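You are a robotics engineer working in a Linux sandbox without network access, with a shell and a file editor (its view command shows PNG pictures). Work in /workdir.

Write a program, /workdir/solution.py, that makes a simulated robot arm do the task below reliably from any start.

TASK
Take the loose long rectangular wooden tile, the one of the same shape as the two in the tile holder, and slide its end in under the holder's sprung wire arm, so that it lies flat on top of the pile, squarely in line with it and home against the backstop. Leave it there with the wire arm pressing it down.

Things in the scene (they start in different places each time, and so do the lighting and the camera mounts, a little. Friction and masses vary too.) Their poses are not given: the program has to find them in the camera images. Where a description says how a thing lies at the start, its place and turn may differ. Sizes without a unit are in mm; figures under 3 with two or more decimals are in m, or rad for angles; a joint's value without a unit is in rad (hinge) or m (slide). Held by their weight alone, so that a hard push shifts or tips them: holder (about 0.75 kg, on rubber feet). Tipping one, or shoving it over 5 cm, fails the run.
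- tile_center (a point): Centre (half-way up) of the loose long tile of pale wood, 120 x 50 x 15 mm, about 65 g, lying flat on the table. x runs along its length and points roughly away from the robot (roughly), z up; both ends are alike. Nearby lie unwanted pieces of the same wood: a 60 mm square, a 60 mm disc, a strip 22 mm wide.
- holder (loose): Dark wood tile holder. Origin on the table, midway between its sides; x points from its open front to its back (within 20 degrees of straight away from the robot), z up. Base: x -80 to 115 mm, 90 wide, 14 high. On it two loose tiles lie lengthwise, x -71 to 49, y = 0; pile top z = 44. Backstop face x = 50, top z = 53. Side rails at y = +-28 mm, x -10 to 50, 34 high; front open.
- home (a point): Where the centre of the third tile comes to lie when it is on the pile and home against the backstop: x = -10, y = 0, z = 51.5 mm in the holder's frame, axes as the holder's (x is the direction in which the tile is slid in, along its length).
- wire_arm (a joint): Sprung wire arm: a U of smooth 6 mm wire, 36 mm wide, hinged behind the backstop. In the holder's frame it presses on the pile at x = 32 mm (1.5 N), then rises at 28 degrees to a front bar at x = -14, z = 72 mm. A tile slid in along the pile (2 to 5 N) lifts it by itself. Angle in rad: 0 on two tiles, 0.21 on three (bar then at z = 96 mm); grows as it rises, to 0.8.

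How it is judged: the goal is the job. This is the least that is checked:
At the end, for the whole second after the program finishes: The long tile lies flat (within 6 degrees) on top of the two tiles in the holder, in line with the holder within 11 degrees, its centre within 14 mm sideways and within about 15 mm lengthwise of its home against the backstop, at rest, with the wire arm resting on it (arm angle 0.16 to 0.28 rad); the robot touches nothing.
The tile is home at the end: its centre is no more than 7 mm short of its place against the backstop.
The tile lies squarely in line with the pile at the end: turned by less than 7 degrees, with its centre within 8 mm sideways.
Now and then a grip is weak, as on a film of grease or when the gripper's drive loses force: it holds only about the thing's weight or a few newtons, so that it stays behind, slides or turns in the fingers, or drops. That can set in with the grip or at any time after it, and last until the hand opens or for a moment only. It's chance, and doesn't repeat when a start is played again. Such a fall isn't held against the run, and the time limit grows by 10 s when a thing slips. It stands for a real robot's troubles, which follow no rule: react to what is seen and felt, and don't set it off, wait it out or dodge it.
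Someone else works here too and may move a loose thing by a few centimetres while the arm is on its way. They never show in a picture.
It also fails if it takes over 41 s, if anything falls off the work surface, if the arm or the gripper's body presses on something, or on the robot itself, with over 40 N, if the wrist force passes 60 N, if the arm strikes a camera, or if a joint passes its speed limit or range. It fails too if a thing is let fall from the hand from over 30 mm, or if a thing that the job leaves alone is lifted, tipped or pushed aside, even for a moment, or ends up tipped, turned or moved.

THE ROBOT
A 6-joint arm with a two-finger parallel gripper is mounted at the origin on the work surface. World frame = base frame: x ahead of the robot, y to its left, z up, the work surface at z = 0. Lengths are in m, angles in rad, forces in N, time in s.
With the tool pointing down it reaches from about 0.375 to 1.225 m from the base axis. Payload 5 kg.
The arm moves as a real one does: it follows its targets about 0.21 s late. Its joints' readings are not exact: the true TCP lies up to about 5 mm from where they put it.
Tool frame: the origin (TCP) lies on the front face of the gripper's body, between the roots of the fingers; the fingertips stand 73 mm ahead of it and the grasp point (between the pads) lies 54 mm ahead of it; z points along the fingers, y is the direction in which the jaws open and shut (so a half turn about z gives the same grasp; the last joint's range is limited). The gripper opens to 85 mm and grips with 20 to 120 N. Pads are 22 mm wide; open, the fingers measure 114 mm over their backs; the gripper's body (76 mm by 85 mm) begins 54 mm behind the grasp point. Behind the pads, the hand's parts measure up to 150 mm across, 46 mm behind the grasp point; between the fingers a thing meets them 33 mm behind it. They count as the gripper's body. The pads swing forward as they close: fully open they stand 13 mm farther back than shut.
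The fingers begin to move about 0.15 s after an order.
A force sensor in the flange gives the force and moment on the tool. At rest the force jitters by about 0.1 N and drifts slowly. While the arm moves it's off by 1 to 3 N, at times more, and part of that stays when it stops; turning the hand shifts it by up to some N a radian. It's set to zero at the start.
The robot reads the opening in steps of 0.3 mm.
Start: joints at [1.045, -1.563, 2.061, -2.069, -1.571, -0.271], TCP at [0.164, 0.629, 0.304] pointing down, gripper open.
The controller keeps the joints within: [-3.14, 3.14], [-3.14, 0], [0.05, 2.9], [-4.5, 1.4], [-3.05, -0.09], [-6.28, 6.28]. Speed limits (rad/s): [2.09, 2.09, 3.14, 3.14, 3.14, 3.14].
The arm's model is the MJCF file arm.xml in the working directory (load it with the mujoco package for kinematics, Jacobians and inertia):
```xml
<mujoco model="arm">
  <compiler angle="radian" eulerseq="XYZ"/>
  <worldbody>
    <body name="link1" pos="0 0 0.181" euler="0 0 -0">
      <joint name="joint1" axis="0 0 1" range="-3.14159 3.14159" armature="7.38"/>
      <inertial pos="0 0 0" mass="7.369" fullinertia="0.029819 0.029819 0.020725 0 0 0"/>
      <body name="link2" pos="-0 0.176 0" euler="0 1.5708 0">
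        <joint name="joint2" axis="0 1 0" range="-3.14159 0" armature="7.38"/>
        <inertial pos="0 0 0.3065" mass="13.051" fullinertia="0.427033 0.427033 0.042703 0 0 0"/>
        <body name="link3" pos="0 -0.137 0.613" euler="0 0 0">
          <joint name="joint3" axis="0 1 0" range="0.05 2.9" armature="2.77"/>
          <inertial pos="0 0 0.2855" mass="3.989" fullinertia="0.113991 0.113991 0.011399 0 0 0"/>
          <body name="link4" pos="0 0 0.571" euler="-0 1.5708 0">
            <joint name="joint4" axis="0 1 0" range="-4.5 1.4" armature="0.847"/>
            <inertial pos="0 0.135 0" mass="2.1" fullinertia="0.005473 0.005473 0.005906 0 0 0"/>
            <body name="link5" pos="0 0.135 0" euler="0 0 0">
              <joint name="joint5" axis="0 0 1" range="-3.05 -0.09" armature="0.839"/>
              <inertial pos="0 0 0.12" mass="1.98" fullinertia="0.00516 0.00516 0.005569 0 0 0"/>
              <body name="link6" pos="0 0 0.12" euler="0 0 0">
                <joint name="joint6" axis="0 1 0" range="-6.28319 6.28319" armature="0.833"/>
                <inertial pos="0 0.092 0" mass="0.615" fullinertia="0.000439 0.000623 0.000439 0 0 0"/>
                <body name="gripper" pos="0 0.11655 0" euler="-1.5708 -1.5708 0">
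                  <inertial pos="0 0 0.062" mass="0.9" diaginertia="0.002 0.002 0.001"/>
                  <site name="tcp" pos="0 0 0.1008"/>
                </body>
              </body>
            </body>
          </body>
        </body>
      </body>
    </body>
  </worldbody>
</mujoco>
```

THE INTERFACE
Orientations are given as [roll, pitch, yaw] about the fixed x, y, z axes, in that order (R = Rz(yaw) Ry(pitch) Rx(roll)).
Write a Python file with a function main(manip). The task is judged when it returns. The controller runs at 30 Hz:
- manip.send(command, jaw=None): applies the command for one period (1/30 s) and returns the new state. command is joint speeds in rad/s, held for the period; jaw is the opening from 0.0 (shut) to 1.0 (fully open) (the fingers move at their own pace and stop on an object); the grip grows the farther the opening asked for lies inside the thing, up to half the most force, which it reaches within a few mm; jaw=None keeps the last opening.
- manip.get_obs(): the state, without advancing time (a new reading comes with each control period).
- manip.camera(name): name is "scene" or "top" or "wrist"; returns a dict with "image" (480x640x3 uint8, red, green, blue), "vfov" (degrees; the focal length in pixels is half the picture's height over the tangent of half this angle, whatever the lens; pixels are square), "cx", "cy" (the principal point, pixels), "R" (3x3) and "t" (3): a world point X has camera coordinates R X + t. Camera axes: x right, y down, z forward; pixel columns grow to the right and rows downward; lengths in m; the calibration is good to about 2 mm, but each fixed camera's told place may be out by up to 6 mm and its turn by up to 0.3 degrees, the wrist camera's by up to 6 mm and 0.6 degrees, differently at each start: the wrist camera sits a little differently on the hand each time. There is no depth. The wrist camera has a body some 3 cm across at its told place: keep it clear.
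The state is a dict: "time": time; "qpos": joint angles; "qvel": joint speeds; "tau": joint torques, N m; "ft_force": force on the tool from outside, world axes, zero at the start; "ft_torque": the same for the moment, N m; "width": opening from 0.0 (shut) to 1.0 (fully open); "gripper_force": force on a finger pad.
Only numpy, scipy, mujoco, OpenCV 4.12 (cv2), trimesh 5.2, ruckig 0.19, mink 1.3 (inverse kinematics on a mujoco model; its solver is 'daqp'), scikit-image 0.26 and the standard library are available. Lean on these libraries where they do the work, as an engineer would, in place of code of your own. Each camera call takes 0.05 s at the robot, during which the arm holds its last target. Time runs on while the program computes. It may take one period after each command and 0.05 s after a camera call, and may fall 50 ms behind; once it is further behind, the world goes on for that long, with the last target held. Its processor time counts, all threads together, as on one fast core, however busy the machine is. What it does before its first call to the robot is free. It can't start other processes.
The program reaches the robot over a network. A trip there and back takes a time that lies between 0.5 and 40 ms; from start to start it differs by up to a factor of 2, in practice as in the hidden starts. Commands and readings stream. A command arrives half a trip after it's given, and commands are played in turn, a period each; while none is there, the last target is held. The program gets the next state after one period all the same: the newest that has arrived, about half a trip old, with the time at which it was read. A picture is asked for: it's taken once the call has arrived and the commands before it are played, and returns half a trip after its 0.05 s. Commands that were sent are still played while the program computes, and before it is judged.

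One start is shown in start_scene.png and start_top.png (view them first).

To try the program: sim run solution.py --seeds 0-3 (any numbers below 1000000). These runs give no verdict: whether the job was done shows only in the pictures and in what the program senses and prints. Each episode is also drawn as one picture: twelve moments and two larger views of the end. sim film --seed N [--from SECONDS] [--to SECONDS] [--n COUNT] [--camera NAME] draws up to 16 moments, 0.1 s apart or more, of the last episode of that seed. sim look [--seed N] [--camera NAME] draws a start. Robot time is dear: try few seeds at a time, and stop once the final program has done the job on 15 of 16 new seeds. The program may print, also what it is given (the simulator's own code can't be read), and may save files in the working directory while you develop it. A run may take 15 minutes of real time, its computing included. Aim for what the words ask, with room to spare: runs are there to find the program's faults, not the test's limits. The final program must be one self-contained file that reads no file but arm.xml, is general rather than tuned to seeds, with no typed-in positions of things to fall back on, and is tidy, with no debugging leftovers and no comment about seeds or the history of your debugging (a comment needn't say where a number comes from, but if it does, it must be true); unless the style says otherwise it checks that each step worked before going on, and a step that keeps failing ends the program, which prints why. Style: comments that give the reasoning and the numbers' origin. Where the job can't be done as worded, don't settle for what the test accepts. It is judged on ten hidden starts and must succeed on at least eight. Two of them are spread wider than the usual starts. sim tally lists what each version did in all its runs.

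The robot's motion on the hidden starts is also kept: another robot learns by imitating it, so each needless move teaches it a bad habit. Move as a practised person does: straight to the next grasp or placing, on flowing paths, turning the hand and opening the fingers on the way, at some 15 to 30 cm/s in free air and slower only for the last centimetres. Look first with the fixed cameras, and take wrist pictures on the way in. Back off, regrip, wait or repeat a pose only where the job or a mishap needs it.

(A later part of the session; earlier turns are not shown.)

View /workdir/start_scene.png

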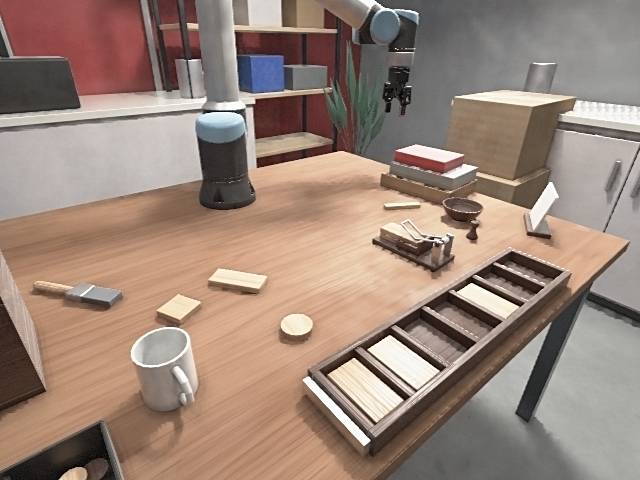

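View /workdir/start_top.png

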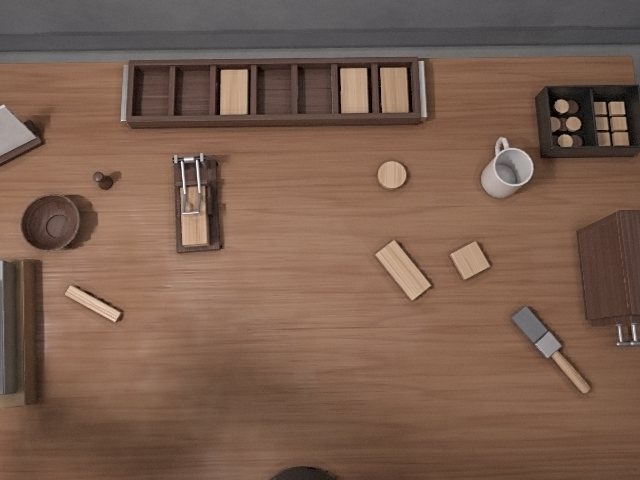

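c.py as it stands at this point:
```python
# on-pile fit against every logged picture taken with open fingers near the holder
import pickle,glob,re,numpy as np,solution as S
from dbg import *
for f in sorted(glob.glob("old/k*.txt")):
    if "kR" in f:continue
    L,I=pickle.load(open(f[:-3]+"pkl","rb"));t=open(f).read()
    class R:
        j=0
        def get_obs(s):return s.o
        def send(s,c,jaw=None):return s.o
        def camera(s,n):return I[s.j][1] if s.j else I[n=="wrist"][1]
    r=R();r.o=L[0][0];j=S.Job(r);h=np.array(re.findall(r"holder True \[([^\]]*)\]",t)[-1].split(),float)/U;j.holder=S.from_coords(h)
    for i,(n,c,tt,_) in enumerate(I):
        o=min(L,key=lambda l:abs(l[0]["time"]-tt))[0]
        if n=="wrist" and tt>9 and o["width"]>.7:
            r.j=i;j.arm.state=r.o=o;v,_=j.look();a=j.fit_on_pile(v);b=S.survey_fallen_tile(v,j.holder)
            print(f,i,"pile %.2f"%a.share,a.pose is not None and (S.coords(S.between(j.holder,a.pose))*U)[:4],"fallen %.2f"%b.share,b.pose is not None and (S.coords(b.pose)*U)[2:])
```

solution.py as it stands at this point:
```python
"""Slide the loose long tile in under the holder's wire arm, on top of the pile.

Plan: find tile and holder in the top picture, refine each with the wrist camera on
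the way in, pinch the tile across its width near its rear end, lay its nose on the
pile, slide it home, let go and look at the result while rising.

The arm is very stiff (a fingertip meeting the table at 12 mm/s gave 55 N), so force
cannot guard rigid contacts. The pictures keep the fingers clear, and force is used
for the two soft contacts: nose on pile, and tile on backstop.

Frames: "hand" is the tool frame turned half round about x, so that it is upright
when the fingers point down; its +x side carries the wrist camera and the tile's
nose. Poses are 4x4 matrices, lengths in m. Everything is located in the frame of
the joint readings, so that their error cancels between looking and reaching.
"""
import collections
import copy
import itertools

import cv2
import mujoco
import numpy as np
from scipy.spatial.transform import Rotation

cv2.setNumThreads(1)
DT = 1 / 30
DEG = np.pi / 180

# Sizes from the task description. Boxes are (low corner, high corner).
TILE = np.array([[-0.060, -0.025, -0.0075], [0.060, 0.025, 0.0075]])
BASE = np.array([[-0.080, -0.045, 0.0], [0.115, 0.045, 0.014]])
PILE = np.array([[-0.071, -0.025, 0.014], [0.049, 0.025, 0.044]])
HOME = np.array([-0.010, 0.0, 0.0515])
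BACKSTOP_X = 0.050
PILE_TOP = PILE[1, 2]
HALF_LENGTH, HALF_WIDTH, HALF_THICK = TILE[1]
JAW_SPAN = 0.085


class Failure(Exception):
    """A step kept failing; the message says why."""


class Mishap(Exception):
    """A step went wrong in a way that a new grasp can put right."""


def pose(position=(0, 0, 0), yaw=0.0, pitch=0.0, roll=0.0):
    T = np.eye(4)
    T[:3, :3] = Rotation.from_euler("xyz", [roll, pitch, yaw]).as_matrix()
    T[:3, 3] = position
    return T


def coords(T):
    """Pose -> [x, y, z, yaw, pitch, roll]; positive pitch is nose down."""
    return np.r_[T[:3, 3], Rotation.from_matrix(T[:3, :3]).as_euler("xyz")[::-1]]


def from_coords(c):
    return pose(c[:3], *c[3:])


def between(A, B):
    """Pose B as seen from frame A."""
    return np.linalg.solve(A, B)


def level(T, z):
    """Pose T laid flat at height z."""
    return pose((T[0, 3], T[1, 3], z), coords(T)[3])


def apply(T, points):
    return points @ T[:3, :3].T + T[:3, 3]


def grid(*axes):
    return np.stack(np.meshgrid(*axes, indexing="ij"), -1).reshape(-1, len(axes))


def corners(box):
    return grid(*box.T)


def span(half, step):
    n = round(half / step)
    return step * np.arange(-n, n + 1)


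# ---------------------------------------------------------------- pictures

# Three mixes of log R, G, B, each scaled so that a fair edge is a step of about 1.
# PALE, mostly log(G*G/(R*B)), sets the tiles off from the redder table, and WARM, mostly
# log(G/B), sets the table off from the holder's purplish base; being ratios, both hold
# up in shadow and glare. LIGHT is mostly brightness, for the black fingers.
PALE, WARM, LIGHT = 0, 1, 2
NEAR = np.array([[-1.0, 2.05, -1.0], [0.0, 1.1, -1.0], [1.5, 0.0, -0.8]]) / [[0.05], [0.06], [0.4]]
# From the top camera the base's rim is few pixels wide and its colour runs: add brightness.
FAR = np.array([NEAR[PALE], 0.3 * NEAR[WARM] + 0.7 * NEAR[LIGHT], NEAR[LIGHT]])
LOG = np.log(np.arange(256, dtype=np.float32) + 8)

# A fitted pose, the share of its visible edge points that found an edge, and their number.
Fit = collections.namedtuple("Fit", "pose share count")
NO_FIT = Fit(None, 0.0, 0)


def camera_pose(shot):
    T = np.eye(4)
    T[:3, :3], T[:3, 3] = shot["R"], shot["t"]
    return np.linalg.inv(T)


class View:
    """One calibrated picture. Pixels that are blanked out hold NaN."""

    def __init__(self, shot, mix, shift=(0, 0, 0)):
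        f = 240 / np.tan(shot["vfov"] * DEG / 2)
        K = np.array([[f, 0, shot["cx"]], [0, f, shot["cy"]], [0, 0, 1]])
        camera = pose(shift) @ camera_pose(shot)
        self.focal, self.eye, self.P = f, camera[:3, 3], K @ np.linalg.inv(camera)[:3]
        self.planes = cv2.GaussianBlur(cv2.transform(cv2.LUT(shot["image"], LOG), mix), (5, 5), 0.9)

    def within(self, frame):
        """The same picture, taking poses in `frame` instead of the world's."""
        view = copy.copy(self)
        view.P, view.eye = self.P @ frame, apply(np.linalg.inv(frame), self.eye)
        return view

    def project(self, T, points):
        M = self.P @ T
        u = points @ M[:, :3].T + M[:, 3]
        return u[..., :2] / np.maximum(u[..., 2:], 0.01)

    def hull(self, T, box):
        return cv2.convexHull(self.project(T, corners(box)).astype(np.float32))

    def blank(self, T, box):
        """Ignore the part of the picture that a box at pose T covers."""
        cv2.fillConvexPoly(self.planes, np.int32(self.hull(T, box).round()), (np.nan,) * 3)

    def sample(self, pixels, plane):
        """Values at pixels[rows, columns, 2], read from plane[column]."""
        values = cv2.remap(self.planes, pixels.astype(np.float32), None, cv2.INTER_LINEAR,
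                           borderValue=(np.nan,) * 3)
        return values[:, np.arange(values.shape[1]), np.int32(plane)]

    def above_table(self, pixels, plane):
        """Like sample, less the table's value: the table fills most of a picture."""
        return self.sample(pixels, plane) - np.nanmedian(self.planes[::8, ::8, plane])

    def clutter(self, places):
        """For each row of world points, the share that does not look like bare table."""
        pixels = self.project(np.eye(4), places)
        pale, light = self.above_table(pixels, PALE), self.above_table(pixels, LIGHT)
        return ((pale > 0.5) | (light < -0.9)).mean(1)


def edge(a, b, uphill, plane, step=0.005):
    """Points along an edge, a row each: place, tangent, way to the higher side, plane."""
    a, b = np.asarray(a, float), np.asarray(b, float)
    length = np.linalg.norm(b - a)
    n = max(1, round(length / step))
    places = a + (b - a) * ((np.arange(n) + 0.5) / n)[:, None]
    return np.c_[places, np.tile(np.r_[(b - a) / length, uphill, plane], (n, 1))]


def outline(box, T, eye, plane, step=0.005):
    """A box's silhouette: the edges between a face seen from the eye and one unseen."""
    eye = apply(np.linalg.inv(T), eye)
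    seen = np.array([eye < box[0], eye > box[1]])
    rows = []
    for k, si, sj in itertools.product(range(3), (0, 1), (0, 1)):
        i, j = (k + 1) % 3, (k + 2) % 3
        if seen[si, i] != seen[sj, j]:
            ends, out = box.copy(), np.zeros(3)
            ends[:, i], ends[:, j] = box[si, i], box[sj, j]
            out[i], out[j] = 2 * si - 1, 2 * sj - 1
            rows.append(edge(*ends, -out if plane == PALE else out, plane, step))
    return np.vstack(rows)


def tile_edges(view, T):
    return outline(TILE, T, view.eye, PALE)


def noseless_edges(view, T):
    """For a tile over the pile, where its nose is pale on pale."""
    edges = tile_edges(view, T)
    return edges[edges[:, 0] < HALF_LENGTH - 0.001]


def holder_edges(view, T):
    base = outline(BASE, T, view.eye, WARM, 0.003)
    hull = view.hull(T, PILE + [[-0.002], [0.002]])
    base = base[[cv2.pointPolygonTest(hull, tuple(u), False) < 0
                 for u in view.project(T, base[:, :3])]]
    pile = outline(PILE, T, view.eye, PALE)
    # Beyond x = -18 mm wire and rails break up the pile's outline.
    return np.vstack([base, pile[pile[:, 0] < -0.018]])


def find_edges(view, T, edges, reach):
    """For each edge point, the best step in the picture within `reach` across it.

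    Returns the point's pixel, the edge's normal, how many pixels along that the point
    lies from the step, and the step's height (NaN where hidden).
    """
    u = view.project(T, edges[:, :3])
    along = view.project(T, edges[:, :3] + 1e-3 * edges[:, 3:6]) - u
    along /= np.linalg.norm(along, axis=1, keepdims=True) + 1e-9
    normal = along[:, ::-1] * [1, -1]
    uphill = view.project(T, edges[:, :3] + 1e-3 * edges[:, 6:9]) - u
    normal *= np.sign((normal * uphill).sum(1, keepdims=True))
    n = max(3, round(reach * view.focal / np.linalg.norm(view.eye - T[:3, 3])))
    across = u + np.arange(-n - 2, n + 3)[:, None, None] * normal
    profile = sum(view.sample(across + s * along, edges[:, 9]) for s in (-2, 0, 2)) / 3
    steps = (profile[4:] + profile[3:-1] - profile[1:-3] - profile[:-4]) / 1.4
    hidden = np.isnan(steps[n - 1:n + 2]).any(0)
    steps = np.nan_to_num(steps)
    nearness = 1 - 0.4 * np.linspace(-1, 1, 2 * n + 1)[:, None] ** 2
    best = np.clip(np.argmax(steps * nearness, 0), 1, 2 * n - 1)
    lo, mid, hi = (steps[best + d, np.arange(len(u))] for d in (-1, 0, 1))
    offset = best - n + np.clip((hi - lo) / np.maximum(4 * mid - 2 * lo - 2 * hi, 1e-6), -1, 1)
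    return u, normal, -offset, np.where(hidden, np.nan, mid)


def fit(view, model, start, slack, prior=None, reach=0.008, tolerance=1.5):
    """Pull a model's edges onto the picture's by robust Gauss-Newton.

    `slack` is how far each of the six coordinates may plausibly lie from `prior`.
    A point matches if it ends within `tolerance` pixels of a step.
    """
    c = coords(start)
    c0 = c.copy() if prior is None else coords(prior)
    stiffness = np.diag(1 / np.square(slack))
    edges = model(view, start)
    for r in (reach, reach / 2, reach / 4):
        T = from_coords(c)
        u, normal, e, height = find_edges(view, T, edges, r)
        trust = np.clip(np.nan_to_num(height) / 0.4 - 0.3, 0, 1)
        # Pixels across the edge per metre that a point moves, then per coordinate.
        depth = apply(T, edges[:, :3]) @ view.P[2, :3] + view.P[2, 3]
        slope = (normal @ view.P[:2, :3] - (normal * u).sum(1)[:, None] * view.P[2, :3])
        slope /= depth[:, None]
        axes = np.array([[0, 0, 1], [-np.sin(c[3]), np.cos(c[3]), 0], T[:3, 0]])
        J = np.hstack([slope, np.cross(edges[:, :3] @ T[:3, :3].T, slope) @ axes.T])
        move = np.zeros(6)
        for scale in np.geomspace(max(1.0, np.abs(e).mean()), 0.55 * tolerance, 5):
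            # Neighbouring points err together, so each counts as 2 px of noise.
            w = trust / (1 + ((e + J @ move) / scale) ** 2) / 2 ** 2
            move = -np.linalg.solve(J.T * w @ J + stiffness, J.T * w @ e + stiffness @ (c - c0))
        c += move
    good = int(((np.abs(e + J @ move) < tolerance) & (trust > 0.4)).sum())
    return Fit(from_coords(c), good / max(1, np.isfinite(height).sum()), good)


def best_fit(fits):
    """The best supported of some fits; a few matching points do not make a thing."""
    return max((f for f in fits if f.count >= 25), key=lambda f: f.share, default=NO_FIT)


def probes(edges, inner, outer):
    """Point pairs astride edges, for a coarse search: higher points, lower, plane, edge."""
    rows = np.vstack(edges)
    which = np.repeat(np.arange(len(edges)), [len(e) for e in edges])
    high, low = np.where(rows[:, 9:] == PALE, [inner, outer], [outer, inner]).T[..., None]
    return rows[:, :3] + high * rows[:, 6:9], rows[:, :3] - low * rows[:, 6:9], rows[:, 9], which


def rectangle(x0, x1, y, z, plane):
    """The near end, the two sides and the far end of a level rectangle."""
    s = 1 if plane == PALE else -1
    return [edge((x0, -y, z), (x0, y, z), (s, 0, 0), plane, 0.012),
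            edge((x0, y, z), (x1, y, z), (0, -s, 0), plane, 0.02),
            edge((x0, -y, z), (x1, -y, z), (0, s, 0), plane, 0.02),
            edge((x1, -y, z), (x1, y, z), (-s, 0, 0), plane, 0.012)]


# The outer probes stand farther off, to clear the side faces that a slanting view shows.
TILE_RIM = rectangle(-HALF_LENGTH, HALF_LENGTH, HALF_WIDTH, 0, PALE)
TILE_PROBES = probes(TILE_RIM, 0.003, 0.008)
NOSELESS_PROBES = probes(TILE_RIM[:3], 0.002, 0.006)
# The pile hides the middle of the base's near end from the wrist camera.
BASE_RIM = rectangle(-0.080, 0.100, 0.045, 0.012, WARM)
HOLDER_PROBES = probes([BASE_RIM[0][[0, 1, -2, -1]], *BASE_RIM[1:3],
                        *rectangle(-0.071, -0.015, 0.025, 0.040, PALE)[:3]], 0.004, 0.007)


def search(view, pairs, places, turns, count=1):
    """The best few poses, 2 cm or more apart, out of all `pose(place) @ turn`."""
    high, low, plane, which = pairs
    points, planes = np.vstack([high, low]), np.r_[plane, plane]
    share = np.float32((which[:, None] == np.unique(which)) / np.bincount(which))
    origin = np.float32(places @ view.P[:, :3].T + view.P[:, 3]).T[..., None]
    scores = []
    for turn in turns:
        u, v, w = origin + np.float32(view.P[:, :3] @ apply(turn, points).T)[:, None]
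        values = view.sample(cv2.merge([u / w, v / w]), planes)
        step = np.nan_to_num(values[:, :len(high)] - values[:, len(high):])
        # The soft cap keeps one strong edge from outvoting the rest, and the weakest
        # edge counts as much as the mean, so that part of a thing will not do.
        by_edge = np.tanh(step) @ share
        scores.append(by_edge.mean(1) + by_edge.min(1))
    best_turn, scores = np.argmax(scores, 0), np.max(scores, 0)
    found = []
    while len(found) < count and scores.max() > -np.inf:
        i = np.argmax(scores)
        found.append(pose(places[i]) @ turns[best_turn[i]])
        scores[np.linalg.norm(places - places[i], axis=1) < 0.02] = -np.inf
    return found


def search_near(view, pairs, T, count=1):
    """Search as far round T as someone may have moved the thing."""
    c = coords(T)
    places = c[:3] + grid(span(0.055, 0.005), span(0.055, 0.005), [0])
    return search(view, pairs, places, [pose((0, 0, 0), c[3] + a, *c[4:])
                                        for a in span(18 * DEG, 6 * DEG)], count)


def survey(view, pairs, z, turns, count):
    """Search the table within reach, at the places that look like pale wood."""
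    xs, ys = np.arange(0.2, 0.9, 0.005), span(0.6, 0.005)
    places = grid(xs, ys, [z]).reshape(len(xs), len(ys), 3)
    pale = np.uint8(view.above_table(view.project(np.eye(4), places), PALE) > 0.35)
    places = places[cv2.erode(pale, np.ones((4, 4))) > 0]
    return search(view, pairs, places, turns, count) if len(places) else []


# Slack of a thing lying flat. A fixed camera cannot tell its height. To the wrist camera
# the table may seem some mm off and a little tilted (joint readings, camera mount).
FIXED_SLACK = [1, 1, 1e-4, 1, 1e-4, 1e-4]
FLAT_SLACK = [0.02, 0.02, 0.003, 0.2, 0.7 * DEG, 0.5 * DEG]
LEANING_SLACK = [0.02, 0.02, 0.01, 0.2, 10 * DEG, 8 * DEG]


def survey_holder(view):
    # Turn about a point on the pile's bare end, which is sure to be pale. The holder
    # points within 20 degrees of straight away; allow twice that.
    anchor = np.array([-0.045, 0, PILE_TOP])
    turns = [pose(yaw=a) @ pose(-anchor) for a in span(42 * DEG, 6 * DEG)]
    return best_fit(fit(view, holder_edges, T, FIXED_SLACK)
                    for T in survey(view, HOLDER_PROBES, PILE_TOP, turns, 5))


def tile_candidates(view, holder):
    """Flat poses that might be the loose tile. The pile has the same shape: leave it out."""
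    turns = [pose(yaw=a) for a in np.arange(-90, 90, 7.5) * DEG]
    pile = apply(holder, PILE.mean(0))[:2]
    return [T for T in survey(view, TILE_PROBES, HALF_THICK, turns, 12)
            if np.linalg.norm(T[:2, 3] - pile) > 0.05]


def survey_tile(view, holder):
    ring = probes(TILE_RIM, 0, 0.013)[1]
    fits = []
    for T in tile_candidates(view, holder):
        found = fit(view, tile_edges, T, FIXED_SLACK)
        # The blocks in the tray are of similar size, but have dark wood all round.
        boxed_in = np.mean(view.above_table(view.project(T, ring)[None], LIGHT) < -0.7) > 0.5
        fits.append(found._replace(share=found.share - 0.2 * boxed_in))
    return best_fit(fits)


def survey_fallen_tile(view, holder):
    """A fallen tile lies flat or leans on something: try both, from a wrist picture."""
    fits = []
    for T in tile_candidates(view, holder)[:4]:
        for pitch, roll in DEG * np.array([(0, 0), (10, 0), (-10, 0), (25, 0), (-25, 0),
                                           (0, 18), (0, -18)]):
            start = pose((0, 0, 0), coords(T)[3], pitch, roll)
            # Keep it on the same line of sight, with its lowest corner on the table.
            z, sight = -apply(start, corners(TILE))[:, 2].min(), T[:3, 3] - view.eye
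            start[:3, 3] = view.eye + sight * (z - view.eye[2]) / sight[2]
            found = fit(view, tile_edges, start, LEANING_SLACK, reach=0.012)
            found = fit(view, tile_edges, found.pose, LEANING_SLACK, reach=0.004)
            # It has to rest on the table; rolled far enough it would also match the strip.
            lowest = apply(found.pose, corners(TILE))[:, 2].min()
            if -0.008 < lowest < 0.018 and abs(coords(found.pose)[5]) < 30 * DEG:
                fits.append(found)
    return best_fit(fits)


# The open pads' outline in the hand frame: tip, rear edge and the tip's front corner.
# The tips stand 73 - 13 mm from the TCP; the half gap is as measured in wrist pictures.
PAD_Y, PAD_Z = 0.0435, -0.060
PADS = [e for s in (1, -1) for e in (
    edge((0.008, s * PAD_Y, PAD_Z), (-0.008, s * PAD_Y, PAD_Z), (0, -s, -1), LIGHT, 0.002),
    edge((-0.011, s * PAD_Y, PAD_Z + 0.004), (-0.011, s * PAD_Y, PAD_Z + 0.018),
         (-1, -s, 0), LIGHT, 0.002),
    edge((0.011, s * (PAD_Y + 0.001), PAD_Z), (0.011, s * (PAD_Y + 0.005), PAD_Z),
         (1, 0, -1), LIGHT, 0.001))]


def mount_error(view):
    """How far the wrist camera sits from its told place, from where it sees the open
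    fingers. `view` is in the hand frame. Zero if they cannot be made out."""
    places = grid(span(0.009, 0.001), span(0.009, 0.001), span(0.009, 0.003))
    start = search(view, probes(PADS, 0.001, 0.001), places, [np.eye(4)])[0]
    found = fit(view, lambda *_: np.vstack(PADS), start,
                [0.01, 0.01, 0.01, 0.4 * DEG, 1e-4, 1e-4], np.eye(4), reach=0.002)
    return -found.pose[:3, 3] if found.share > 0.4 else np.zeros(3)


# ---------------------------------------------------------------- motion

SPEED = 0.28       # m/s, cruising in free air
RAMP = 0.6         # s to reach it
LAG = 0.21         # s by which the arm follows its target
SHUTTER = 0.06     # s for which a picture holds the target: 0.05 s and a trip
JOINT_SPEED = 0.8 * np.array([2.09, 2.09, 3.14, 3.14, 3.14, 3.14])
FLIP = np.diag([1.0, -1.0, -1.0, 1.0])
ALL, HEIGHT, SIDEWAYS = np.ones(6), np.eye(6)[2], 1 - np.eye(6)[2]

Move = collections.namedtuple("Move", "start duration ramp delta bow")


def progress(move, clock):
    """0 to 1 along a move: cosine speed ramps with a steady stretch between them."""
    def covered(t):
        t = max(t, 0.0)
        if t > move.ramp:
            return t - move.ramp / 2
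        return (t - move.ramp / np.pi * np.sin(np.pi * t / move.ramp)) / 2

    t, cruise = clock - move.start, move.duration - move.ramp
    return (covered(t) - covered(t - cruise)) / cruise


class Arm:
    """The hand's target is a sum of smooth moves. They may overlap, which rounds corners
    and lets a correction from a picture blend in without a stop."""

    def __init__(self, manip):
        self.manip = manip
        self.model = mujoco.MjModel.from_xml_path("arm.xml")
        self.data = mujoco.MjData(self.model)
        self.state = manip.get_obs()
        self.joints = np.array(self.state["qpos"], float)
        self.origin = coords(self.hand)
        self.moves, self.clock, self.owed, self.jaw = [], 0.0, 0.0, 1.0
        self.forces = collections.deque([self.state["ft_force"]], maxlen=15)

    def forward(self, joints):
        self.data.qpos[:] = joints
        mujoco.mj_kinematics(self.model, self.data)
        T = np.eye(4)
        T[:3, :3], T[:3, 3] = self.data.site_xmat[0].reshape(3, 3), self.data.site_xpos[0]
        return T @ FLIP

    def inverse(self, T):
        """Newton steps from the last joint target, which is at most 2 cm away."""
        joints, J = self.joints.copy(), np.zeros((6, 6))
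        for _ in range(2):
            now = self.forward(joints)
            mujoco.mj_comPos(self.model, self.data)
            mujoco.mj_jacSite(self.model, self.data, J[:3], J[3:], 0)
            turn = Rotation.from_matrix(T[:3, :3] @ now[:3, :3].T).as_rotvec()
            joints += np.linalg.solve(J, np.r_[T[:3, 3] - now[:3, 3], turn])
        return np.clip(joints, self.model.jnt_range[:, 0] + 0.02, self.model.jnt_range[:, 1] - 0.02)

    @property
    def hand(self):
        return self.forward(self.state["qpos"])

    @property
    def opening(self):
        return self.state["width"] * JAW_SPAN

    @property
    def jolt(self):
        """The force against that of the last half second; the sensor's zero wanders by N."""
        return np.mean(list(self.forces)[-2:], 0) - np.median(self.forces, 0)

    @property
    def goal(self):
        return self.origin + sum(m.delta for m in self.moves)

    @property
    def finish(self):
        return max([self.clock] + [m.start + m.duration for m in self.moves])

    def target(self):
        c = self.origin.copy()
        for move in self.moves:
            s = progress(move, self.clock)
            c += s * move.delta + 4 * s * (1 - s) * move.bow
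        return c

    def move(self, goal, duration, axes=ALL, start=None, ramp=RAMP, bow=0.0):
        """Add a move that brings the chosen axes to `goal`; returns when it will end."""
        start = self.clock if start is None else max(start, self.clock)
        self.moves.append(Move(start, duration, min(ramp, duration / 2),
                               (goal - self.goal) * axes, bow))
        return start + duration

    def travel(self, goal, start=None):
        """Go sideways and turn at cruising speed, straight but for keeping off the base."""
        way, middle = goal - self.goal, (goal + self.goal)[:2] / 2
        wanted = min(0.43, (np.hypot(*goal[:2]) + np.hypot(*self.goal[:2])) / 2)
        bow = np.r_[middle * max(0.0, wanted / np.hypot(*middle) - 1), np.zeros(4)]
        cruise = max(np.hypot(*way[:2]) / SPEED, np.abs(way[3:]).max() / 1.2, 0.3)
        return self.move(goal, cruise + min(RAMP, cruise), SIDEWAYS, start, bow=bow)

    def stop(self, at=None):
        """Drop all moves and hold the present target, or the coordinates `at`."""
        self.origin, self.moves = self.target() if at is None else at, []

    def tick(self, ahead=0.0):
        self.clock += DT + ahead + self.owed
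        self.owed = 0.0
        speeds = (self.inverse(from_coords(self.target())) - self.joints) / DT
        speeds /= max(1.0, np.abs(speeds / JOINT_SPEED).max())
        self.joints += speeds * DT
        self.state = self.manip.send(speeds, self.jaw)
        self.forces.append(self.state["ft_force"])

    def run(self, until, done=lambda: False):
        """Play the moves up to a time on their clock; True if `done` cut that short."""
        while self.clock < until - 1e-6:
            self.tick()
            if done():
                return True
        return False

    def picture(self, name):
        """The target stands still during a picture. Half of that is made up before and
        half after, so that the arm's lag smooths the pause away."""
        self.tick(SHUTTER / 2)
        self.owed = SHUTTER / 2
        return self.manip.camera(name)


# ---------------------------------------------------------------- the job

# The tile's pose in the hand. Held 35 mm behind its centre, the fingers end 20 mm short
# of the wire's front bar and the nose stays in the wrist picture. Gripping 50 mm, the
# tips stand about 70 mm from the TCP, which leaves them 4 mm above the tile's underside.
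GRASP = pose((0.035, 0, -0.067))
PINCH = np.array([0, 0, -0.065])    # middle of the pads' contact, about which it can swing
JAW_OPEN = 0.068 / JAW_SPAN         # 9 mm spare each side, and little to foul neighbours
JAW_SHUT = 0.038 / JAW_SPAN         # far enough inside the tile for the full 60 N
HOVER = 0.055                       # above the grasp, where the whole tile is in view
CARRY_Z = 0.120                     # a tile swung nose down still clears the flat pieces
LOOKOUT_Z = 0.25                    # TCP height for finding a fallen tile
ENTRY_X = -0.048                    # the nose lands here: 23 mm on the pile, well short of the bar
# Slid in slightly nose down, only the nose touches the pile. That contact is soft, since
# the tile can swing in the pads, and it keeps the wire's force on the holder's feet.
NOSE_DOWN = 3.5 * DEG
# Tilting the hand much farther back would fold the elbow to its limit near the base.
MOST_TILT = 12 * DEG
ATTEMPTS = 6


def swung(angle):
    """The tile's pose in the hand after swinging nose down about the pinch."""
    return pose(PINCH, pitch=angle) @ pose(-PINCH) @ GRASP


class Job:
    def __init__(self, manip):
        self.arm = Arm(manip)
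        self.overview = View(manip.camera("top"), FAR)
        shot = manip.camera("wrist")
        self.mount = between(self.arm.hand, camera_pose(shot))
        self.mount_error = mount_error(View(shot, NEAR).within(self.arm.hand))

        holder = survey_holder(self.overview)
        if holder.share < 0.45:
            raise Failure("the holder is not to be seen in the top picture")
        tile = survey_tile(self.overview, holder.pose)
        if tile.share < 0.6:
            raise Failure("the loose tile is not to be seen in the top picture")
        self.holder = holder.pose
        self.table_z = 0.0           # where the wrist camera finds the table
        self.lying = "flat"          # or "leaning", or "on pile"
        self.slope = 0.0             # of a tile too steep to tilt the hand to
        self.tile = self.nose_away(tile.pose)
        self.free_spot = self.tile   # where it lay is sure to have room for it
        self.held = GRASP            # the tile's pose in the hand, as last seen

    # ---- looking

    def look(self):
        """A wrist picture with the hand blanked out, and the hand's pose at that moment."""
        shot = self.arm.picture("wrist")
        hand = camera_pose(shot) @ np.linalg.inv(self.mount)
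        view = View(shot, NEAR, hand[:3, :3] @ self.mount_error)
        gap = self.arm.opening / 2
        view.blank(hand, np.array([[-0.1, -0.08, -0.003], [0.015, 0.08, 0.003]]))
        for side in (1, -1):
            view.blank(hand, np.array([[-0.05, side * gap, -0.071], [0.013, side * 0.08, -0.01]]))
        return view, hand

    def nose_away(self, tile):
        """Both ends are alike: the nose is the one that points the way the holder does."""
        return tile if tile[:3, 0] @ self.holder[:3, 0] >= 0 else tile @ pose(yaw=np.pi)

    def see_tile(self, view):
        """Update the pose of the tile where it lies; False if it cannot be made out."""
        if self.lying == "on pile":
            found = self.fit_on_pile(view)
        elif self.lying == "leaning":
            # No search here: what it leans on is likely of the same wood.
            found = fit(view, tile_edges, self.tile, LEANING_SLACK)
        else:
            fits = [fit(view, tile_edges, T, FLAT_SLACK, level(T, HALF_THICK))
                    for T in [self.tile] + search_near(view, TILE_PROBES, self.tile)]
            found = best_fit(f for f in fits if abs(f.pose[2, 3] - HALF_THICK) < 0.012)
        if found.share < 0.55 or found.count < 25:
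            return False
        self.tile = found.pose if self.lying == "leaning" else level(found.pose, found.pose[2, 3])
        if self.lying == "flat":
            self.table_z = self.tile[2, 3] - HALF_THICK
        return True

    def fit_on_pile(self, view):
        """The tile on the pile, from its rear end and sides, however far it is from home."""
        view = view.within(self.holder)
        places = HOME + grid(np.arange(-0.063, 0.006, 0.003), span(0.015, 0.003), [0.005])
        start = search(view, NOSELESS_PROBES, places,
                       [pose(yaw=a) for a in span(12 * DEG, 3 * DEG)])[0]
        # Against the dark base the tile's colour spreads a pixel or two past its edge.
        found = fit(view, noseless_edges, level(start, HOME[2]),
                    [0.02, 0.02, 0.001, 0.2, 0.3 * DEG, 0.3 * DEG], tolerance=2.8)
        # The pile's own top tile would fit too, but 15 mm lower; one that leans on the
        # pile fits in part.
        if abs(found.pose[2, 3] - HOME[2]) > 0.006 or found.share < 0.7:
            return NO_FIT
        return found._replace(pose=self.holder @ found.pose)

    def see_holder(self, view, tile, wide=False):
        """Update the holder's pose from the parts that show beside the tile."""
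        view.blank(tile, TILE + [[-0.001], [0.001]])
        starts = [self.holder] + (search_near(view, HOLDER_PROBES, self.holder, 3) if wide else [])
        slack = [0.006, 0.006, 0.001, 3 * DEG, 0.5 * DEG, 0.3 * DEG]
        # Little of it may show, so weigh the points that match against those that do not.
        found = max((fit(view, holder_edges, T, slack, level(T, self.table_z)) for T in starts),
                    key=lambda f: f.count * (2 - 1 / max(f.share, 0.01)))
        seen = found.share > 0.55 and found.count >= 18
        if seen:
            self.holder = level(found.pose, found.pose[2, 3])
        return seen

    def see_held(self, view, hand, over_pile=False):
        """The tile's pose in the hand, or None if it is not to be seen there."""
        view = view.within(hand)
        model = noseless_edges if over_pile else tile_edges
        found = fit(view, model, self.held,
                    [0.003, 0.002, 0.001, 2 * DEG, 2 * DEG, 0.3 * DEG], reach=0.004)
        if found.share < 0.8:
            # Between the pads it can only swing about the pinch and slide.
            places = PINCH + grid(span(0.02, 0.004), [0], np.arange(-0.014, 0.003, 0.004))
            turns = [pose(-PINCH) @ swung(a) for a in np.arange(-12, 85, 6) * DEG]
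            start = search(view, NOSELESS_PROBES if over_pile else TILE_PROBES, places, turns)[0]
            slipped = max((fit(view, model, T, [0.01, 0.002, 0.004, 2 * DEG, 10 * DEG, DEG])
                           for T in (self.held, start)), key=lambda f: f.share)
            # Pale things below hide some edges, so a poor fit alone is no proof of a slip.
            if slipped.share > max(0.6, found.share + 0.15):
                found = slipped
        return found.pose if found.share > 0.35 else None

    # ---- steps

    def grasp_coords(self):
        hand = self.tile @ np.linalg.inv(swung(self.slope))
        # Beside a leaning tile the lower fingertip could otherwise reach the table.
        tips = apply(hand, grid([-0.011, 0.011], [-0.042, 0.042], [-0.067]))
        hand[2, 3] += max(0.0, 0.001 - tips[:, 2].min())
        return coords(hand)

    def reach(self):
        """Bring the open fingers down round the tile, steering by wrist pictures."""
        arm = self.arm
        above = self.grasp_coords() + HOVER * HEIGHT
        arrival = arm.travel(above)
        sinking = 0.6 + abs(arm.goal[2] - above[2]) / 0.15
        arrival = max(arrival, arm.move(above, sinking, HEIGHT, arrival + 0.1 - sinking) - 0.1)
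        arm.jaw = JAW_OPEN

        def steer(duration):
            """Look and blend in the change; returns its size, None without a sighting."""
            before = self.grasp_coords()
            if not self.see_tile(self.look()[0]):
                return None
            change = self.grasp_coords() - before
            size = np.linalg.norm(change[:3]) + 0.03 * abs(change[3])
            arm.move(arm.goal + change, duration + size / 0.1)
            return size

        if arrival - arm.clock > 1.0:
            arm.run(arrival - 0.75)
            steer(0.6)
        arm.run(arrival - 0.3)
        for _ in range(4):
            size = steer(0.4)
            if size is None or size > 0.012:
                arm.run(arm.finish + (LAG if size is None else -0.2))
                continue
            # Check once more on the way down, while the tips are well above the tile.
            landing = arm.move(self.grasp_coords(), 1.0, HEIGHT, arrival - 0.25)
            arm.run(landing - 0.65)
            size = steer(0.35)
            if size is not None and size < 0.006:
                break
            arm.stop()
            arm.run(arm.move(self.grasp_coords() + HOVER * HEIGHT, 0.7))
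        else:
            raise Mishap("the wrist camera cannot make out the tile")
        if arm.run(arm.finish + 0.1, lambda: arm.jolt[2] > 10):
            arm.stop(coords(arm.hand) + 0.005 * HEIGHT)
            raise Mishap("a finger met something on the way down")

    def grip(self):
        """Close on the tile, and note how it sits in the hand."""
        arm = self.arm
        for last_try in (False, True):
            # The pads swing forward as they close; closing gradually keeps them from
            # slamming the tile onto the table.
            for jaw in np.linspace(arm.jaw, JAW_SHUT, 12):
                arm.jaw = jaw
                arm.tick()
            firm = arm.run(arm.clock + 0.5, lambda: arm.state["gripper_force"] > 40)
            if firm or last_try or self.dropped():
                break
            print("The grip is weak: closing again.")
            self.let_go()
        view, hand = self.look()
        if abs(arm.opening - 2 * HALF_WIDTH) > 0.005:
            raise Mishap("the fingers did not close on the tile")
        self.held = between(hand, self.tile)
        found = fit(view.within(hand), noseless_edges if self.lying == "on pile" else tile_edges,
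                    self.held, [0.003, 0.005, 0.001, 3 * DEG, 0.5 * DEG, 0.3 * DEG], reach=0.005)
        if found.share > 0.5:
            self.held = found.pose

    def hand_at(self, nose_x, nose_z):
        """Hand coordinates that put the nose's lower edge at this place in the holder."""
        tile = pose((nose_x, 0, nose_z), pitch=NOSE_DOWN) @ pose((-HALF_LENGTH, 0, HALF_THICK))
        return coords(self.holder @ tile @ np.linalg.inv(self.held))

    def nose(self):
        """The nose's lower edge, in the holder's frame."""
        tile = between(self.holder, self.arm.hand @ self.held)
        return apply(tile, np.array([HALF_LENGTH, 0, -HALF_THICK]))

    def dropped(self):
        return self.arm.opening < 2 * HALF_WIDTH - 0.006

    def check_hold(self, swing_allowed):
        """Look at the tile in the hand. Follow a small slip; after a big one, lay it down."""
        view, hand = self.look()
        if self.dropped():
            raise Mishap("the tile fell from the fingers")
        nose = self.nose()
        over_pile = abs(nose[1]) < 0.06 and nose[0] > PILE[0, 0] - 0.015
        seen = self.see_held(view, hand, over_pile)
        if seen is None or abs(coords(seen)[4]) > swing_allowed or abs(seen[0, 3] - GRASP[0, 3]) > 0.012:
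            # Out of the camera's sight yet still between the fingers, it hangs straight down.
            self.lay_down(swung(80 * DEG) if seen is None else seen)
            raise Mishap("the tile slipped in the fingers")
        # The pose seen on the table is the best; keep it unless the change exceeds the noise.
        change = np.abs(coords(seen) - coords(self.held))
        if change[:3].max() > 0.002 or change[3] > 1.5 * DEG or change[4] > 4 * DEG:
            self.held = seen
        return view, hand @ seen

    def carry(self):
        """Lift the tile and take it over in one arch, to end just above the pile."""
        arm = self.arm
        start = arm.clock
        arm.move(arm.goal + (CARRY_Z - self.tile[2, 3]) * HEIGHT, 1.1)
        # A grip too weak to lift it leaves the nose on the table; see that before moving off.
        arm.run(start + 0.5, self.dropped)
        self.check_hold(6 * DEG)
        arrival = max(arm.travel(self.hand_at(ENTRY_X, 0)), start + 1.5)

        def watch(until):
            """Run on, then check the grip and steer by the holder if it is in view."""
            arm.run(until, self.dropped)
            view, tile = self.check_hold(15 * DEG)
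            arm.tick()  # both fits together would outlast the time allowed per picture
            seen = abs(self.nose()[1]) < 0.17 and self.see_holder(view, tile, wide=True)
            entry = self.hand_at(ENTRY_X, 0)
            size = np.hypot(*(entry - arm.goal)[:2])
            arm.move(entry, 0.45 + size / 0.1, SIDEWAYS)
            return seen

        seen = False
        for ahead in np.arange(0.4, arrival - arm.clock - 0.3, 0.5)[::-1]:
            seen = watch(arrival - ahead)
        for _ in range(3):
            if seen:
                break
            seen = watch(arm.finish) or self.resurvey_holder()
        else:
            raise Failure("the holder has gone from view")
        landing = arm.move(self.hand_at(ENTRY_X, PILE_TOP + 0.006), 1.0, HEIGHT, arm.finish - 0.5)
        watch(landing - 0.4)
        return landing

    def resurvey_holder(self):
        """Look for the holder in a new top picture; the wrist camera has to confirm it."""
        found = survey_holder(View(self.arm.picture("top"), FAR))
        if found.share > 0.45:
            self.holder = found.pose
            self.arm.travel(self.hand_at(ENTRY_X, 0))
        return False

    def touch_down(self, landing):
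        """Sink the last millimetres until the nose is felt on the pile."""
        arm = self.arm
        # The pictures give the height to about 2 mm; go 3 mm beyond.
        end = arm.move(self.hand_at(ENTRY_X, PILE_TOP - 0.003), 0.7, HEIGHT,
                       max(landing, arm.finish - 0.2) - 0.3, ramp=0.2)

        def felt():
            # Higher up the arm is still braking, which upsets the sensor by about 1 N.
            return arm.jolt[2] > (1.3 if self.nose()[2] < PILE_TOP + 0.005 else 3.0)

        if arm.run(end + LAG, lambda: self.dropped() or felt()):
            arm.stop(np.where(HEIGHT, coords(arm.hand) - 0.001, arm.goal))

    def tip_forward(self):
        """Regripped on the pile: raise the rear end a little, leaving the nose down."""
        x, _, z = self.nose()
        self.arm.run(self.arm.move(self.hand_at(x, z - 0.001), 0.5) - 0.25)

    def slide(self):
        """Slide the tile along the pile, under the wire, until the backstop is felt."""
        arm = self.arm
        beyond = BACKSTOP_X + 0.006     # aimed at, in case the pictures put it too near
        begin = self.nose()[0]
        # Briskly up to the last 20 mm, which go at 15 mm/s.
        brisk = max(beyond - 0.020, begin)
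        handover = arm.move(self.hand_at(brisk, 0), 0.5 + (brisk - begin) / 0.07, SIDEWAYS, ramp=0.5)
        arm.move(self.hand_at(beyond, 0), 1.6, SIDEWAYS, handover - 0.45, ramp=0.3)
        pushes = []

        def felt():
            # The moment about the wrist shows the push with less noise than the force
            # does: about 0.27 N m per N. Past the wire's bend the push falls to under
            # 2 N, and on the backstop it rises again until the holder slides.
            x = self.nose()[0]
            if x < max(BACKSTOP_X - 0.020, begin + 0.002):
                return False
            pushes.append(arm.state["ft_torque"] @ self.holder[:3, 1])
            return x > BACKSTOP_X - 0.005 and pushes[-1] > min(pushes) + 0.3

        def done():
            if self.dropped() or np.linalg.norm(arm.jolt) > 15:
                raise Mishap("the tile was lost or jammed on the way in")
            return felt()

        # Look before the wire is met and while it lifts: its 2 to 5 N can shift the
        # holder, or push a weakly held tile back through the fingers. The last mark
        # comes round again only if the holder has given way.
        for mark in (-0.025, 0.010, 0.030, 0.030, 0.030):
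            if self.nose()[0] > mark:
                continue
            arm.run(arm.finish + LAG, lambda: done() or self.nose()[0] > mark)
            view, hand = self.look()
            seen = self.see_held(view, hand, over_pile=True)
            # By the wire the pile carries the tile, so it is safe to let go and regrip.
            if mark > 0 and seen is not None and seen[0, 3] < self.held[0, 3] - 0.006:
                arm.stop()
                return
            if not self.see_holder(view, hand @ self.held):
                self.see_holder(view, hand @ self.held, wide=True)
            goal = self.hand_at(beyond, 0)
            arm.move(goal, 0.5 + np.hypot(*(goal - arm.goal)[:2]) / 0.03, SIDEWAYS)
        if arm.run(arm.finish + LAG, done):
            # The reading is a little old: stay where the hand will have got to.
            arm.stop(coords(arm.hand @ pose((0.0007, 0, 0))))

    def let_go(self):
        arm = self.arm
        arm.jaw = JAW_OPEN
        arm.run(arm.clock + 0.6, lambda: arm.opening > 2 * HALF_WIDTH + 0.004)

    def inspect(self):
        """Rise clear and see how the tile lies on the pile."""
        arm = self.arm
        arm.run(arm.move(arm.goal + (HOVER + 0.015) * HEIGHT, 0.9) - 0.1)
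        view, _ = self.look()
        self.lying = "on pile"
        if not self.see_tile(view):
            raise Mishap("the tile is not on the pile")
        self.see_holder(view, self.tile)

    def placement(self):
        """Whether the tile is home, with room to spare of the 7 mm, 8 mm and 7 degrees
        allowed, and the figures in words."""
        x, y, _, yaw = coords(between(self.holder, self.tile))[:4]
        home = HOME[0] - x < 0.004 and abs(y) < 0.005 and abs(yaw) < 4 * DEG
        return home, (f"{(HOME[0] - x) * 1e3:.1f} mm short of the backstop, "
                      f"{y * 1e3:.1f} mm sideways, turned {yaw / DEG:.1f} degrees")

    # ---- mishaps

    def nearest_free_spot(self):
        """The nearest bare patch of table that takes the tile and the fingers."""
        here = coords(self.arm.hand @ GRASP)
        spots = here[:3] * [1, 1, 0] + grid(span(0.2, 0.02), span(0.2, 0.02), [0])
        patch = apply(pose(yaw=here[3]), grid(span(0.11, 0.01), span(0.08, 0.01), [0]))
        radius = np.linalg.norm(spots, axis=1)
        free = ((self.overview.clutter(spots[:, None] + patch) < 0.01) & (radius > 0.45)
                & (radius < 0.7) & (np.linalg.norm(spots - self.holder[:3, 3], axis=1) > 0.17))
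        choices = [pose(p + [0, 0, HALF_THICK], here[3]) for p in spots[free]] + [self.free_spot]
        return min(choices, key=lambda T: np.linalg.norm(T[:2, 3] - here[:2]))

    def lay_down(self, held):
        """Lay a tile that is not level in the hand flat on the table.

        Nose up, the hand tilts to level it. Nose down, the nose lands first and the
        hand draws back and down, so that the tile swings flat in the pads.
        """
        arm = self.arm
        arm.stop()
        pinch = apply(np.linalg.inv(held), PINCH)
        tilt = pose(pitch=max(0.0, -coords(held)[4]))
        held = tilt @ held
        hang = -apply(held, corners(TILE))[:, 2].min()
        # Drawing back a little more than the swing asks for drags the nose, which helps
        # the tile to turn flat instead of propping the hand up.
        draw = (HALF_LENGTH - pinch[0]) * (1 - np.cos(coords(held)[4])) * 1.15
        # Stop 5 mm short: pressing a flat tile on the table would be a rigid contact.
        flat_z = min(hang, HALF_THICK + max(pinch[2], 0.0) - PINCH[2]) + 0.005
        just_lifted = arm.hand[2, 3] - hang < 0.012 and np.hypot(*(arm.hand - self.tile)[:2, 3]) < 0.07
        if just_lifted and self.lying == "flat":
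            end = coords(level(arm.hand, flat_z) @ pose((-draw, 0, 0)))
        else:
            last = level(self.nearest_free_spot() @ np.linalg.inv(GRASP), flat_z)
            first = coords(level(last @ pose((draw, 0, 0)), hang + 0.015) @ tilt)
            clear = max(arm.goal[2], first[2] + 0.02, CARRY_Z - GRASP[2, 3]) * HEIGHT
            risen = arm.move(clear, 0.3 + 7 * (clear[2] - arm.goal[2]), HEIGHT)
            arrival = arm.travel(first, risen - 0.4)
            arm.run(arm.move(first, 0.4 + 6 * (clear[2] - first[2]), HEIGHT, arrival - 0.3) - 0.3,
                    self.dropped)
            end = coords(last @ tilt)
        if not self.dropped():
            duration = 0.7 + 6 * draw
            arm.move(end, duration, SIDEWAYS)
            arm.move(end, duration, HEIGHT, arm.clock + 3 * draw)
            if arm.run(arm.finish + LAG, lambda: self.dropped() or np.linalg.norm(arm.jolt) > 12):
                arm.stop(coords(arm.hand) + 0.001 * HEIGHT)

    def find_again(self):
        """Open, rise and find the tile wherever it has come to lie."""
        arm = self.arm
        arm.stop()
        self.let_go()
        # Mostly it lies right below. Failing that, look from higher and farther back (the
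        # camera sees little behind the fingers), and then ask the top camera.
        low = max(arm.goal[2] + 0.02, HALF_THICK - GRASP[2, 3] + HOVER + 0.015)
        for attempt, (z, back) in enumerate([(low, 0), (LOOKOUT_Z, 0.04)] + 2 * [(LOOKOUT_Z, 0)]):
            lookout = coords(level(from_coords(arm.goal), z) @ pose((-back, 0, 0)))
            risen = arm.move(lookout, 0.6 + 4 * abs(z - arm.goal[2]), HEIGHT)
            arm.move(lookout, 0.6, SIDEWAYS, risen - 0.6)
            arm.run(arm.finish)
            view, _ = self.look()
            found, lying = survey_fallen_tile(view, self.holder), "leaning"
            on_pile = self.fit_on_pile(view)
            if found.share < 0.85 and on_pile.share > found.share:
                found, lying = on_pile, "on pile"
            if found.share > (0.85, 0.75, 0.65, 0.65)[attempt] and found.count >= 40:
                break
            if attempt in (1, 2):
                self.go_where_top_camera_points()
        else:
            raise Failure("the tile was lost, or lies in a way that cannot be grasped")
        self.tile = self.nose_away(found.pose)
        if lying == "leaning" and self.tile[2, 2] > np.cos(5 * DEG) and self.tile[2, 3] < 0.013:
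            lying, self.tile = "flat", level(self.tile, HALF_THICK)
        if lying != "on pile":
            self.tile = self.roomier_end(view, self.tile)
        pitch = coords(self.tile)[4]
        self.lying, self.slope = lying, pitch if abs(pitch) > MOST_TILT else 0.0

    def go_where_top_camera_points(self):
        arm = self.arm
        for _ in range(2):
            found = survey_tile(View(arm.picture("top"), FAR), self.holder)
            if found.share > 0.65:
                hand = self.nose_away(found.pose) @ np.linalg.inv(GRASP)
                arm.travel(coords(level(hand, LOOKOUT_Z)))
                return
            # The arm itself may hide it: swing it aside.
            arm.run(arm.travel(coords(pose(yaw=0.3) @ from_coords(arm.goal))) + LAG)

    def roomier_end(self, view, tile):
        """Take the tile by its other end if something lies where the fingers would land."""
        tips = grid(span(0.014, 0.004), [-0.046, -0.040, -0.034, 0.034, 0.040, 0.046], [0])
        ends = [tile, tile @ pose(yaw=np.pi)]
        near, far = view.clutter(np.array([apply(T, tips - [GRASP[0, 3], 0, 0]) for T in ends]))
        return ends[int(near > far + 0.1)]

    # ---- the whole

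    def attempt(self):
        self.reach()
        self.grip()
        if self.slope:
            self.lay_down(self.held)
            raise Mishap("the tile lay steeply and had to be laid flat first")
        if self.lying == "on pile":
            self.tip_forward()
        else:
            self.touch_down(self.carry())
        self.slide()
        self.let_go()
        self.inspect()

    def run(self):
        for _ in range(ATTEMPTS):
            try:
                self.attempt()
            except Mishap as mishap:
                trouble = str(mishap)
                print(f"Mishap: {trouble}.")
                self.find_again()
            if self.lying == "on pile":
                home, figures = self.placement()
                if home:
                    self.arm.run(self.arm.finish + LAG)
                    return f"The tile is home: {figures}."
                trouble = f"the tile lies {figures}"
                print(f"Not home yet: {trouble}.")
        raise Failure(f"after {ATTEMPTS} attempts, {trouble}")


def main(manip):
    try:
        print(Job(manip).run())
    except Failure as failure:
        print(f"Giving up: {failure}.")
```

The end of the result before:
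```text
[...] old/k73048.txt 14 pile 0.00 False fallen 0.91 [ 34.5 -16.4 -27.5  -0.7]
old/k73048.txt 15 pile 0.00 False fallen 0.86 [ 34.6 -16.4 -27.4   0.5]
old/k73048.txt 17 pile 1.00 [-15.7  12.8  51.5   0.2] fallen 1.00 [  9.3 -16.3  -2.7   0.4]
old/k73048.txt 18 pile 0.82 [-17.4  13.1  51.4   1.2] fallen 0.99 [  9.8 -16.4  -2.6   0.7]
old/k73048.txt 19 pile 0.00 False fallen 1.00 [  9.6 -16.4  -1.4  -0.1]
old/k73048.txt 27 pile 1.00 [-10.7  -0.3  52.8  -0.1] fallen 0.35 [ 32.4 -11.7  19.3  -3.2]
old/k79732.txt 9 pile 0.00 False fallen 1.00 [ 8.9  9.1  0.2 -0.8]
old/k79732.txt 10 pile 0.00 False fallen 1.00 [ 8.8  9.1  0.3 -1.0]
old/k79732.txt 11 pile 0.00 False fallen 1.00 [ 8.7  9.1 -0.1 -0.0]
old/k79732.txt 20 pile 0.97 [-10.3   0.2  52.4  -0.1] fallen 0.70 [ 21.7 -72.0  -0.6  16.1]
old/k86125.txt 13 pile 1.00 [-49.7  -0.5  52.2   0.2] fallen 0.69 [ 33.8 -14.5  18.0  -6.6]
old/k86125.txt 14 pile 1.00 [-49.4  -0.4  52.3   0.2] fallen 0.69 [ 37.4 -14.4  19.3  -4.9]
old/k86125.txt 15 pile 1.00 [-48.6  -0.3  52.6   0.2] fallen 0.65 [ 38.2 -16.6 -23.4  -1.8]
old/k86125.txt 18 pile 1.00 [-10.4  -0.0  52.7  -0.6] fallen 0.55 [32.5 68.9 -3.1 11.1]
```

```bash
cd /workdir; python - <<'E'
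s=open("solution.py").read()
def rep(a,b):
    global s
    assert s.count(a)==1,(s.count(a),a)
    s=s.replace(a,b)
def block(a,b,new):
    i=s.index(a);rep(s[i:s.index(b,i)],new)
block("        # The pile's own top tile would fit","        return found._replace(pose=self.holder",'''        # The pile's own top tile would fit nearly as well, but its size in the picture
        # puts it 15 mm lower. A tile that only leans on the pile fits in part.
        height = fit(view, tile_edges, found.pose, [0.02, 0.02, 0.02, 0.2, 0.3 * DEG, 0.3 * DEG],
                     reach=0.012).pose[2, 3]
        if height < HOME[2] - 0.005 or found.share < 0.75 or found.count < 35:
            return NO_FIT
''')
rep("found.share > (0.85, 0.75, 0.65, 0.65)[attempt] and","found.share > 0.8 and")
rep("self.check_hold(6 * DEG)","self.check_hold(9 * DEG)")
open("solution.py","w").write(s)
E
cat > probe2.py <<'E'
import sys;sys.path.insert(0,"/workdir")
from solution import *
import solution as S
def main(m):
    j=Job(m);a=j.arm;f0=S.fit;last=[]
    def fit(*x,**k):r=f0(*x,**k);last.append(r);return r
    S.fit=fit
    for x,z in((-.045,.195),(-.11,.19),(-.13,.25)):
        a.run(a.move(coords(j.holder@pose((x,0,z))),2.5 if x==-.045 else .7)+.1)
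        v,h=j.look();j.see_holder(copy.deepcopy(v),pose((0,0,-5)),True);r=j.fit_on_pile(v)
        print(x,z,r.share,"first %.2f x %.1f"%(last[-2].share,last[-2].pose[0,3]*1e3),"height %.1f"%(last[-1].pose[2,3]*1e3),"fallen %.2f"%survey_fallen_tile(v,j.holder).share)
E
sim run probe2.py --seeds 132,6 | grep -v drawn; sed -i 's/r.j=i;j.arm/f0=S.fit;last=[];S.fit=lambda *x,**k:(last.append(f0(*x,**k)),last[-1])[1];r.j=i;j.arm/; s/a=j.fit_on_pile(v);/a=j.fit_on_pile(v);S.fit=f0;print("h %.1f"%(last[-1].pose[2,3]*1e3),end=" ");/' c.py; cp data/k{77901,99872,92657,3266,36864,56473}.* old/; python c.py | cut -c1-100
```

```text
seed 132: ran (6.12 s, 0.23 s of it while the program computed)
  peaks (forces smoothed over 0.04 s; joint_speed as a share of its limit): {'wrist_N': 0.91, 'joint_speed': 0.26}
  printed:
    -0.045 0.195 0.0 first 0.86 x -5.0 height 39.3 fallen 0.62
    -0.11 0.19 0.0 first 0.81 x -10.9 height 41.8 fallen 0.00
    -0.13 0.25 0.0 first 1.00 x -10.5 height 44.8 fallen 0.00
seed 6: ran (6.03 s, 0.17 s of it while the program computed)
  peaks (forces smoothed over 0.04 s; joint_speed as a share of its limit): {'wrist_N': 1.18, 'joint_speed': 0.34}
  printed:
    -0.045 0.195 0.0 first 0.88 x -5.6 height 41.5 fallen 0.53
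    -0.11 0.19 0.0 first 0.96 x -8.4 height 41.2 fallen 0.50
    -0.13 0.25 0.0 first 1.00 x -9.9 height 42.4 fallen 0.00
2 run
h 54.1 old/k3266.txt 15 pile 1.00 [-10.1  -0.1  52.9  -0.1] fallen 0.62 [  4.2 -86.0   0.1   1.8]
h 39.7 old/k34894.txt 11 pile 0.00 False fallen 0.92 [ 29.3  -4.6 -26.9   0.7]
h 39.7 old/k34894.txt 12 pile 0.00 False fallen 0.92 [ 32.0  -4.6 -24.5   0.1]
h 39.8 old/k34894.txt 13 pile 0.00 False fallen 0.93 [ 32.2  -4.5 -24.4  -0.0]
h 57.2 old/k34894.txt 15 pile 0.00 False fallen 1.00 [ 8.0 -4.5  0.2  0.3]
h 56.6 old/k34894.txt 16 pile 0.00 False fallen 1.00 [ 8.7 -4.5 -0.2  0.6]
h 51.5 old/k34894.txt 17 pile 0.00 False fallen 1.00 [ 9.0 -4.6  0.5 -0.3]
h 53.9 old/k34894.txt 25 pile 0.98 [-10.2  -0.1  52.7   0.2] fallen 0.56 [ 27.2  81.9 -10.3  10.8]
h 53.4 old/k36864.txt 15 pile 1.00 [-10.2  -0.3  52.8   0.1] fallen 0.59 [16.6 71.7 -9.7 14.7]
h 57.6 old/k5246.txt 15 pile 0.93 [-10.2   0.1  53.6   0.1] fallen 0.59 [ 10.2 -86.6   0.6   5.0]
h 53.6 old/k56473.txt 15 pile 1.00 [-11.4   0.1  52.7  -0.1] fallen 0.56 [ 7.9 83.1 -0.1  1.9]
h 38.1 old/k73048.txt 13 pile 0.00 False fallen 0.92 [ 34.3 -16.3 -27.5  -0.4]
h 44.3 old/k73048.txt 14 pile 0.00 False fallen 0.91 [ 34.5 -16.4 -27.5  -0.7]
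h 38.9 old/k73048.txt 15 pile 0.00 False fallen 0.86 [ 34.6 -16.4 -27.4   0.5]
h 51.5 old/k73048.txt 17 pile 0.00 False fallen 1.00 [  9.3 -16.3  -2.7   0.4]
h 40.4 old/k73048.txt 18 pile 0.00 False fallen 0.99 [  9.8 -16.4  -2.6   0.7]
h 51.0 old/k73048.txt 19 pile 0.00 False fallen 1.00 [  9.6 -16.4  -1.4  -0.1]
h 53.5 old/k73048.txt 27 pile 1.00 [-10.7  -0.3  52.8  -0.1] fallen 0.35 [ 32.4 -11.7  19.3  -3.2]
h 54.7 old/k77901.txt 15 pile 1.00 [-10.4   0.1  53.5  -0.1] fallen 0.63 [  9.9 -72.3  -2.4   0.4]
h 54.6 old/k77901.txt 16 pile 1.00 [-10.9   0.3  52.8  -0.1] fallen 0.50 [ 25.6 -77.3   7.7  -5.9]
h 55.7 old/k77901.txt 17 pile 1.00 [-11.9   0.2  52.7  -0.2] fallen 0.48 [ 32.0  19.4 -28.6  -1.8]
h 50.7 old/k77901.txt 20 pile 0.00 False fallen 0.79 [ 17.1 -85.3   6.0  -0.1]
h 51.5 old/k77901.txt 23 pile 0.00 False fallen 0.00 False
h 51.5 old/k79732.txt 9 pile 0.00 False fallen 1.00 [ 8.9  9.1  0.2 -0.8]
h 51.5 old/k79732.txt 10 pile 0.00 False fallen 1.00 [ 8.8  9.1  0.3 -1.0]
h 51.5 old/k79732.txt 11 pile 0.00 False fallen 1.00 [ 8.7  9.1 -0.1 -0.0]
h 53.0 old/k79732.txt 20 pile 0.97 [-10.3   0.2  52.4  -0.1] fallen 0.70 [ 21.7 -72.0  -0.6  16.1]
h 53.0 old/k86125.txt 13 pile 1.00 [-49.7  -0.5  52.2   0.2] fallen 0.69 [ 33.8 -14.5  18.0  -6.6]
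h 52.8 old/k86125.txt 14 pile 1.00 [-49.4  -0.4  52.3   0.2] fallen 0.69 [ 37.4 -14.4  19.3  -4.9]
h 54.2 old/k86125.txt 15 pile 1.00 [-48.6  -0.3  52.6   0.2] fallen 0.65 [ 38.2 -16.6 -23.4  -1.8]
h 54.7 old/k86125.txt 18 pile 1.00 [-10.4  -0.0  52.7  -0.6] fallen 0.55 [32.5 68.9 -3.1 11.1]
h 53.3 old/k92657.txt 14 pile 1.00 [-11.1  -0.0  52.5   0.3] fallen 0.49 [ 40.4  -6.4 -18.3   4.1]
h 53.6 old/k99872.txt 13 pile 1.00 [-11.1  -0.3  52.5   0.1] fallen 0.67 [21.0 20.8 -4.1  0.6]
```

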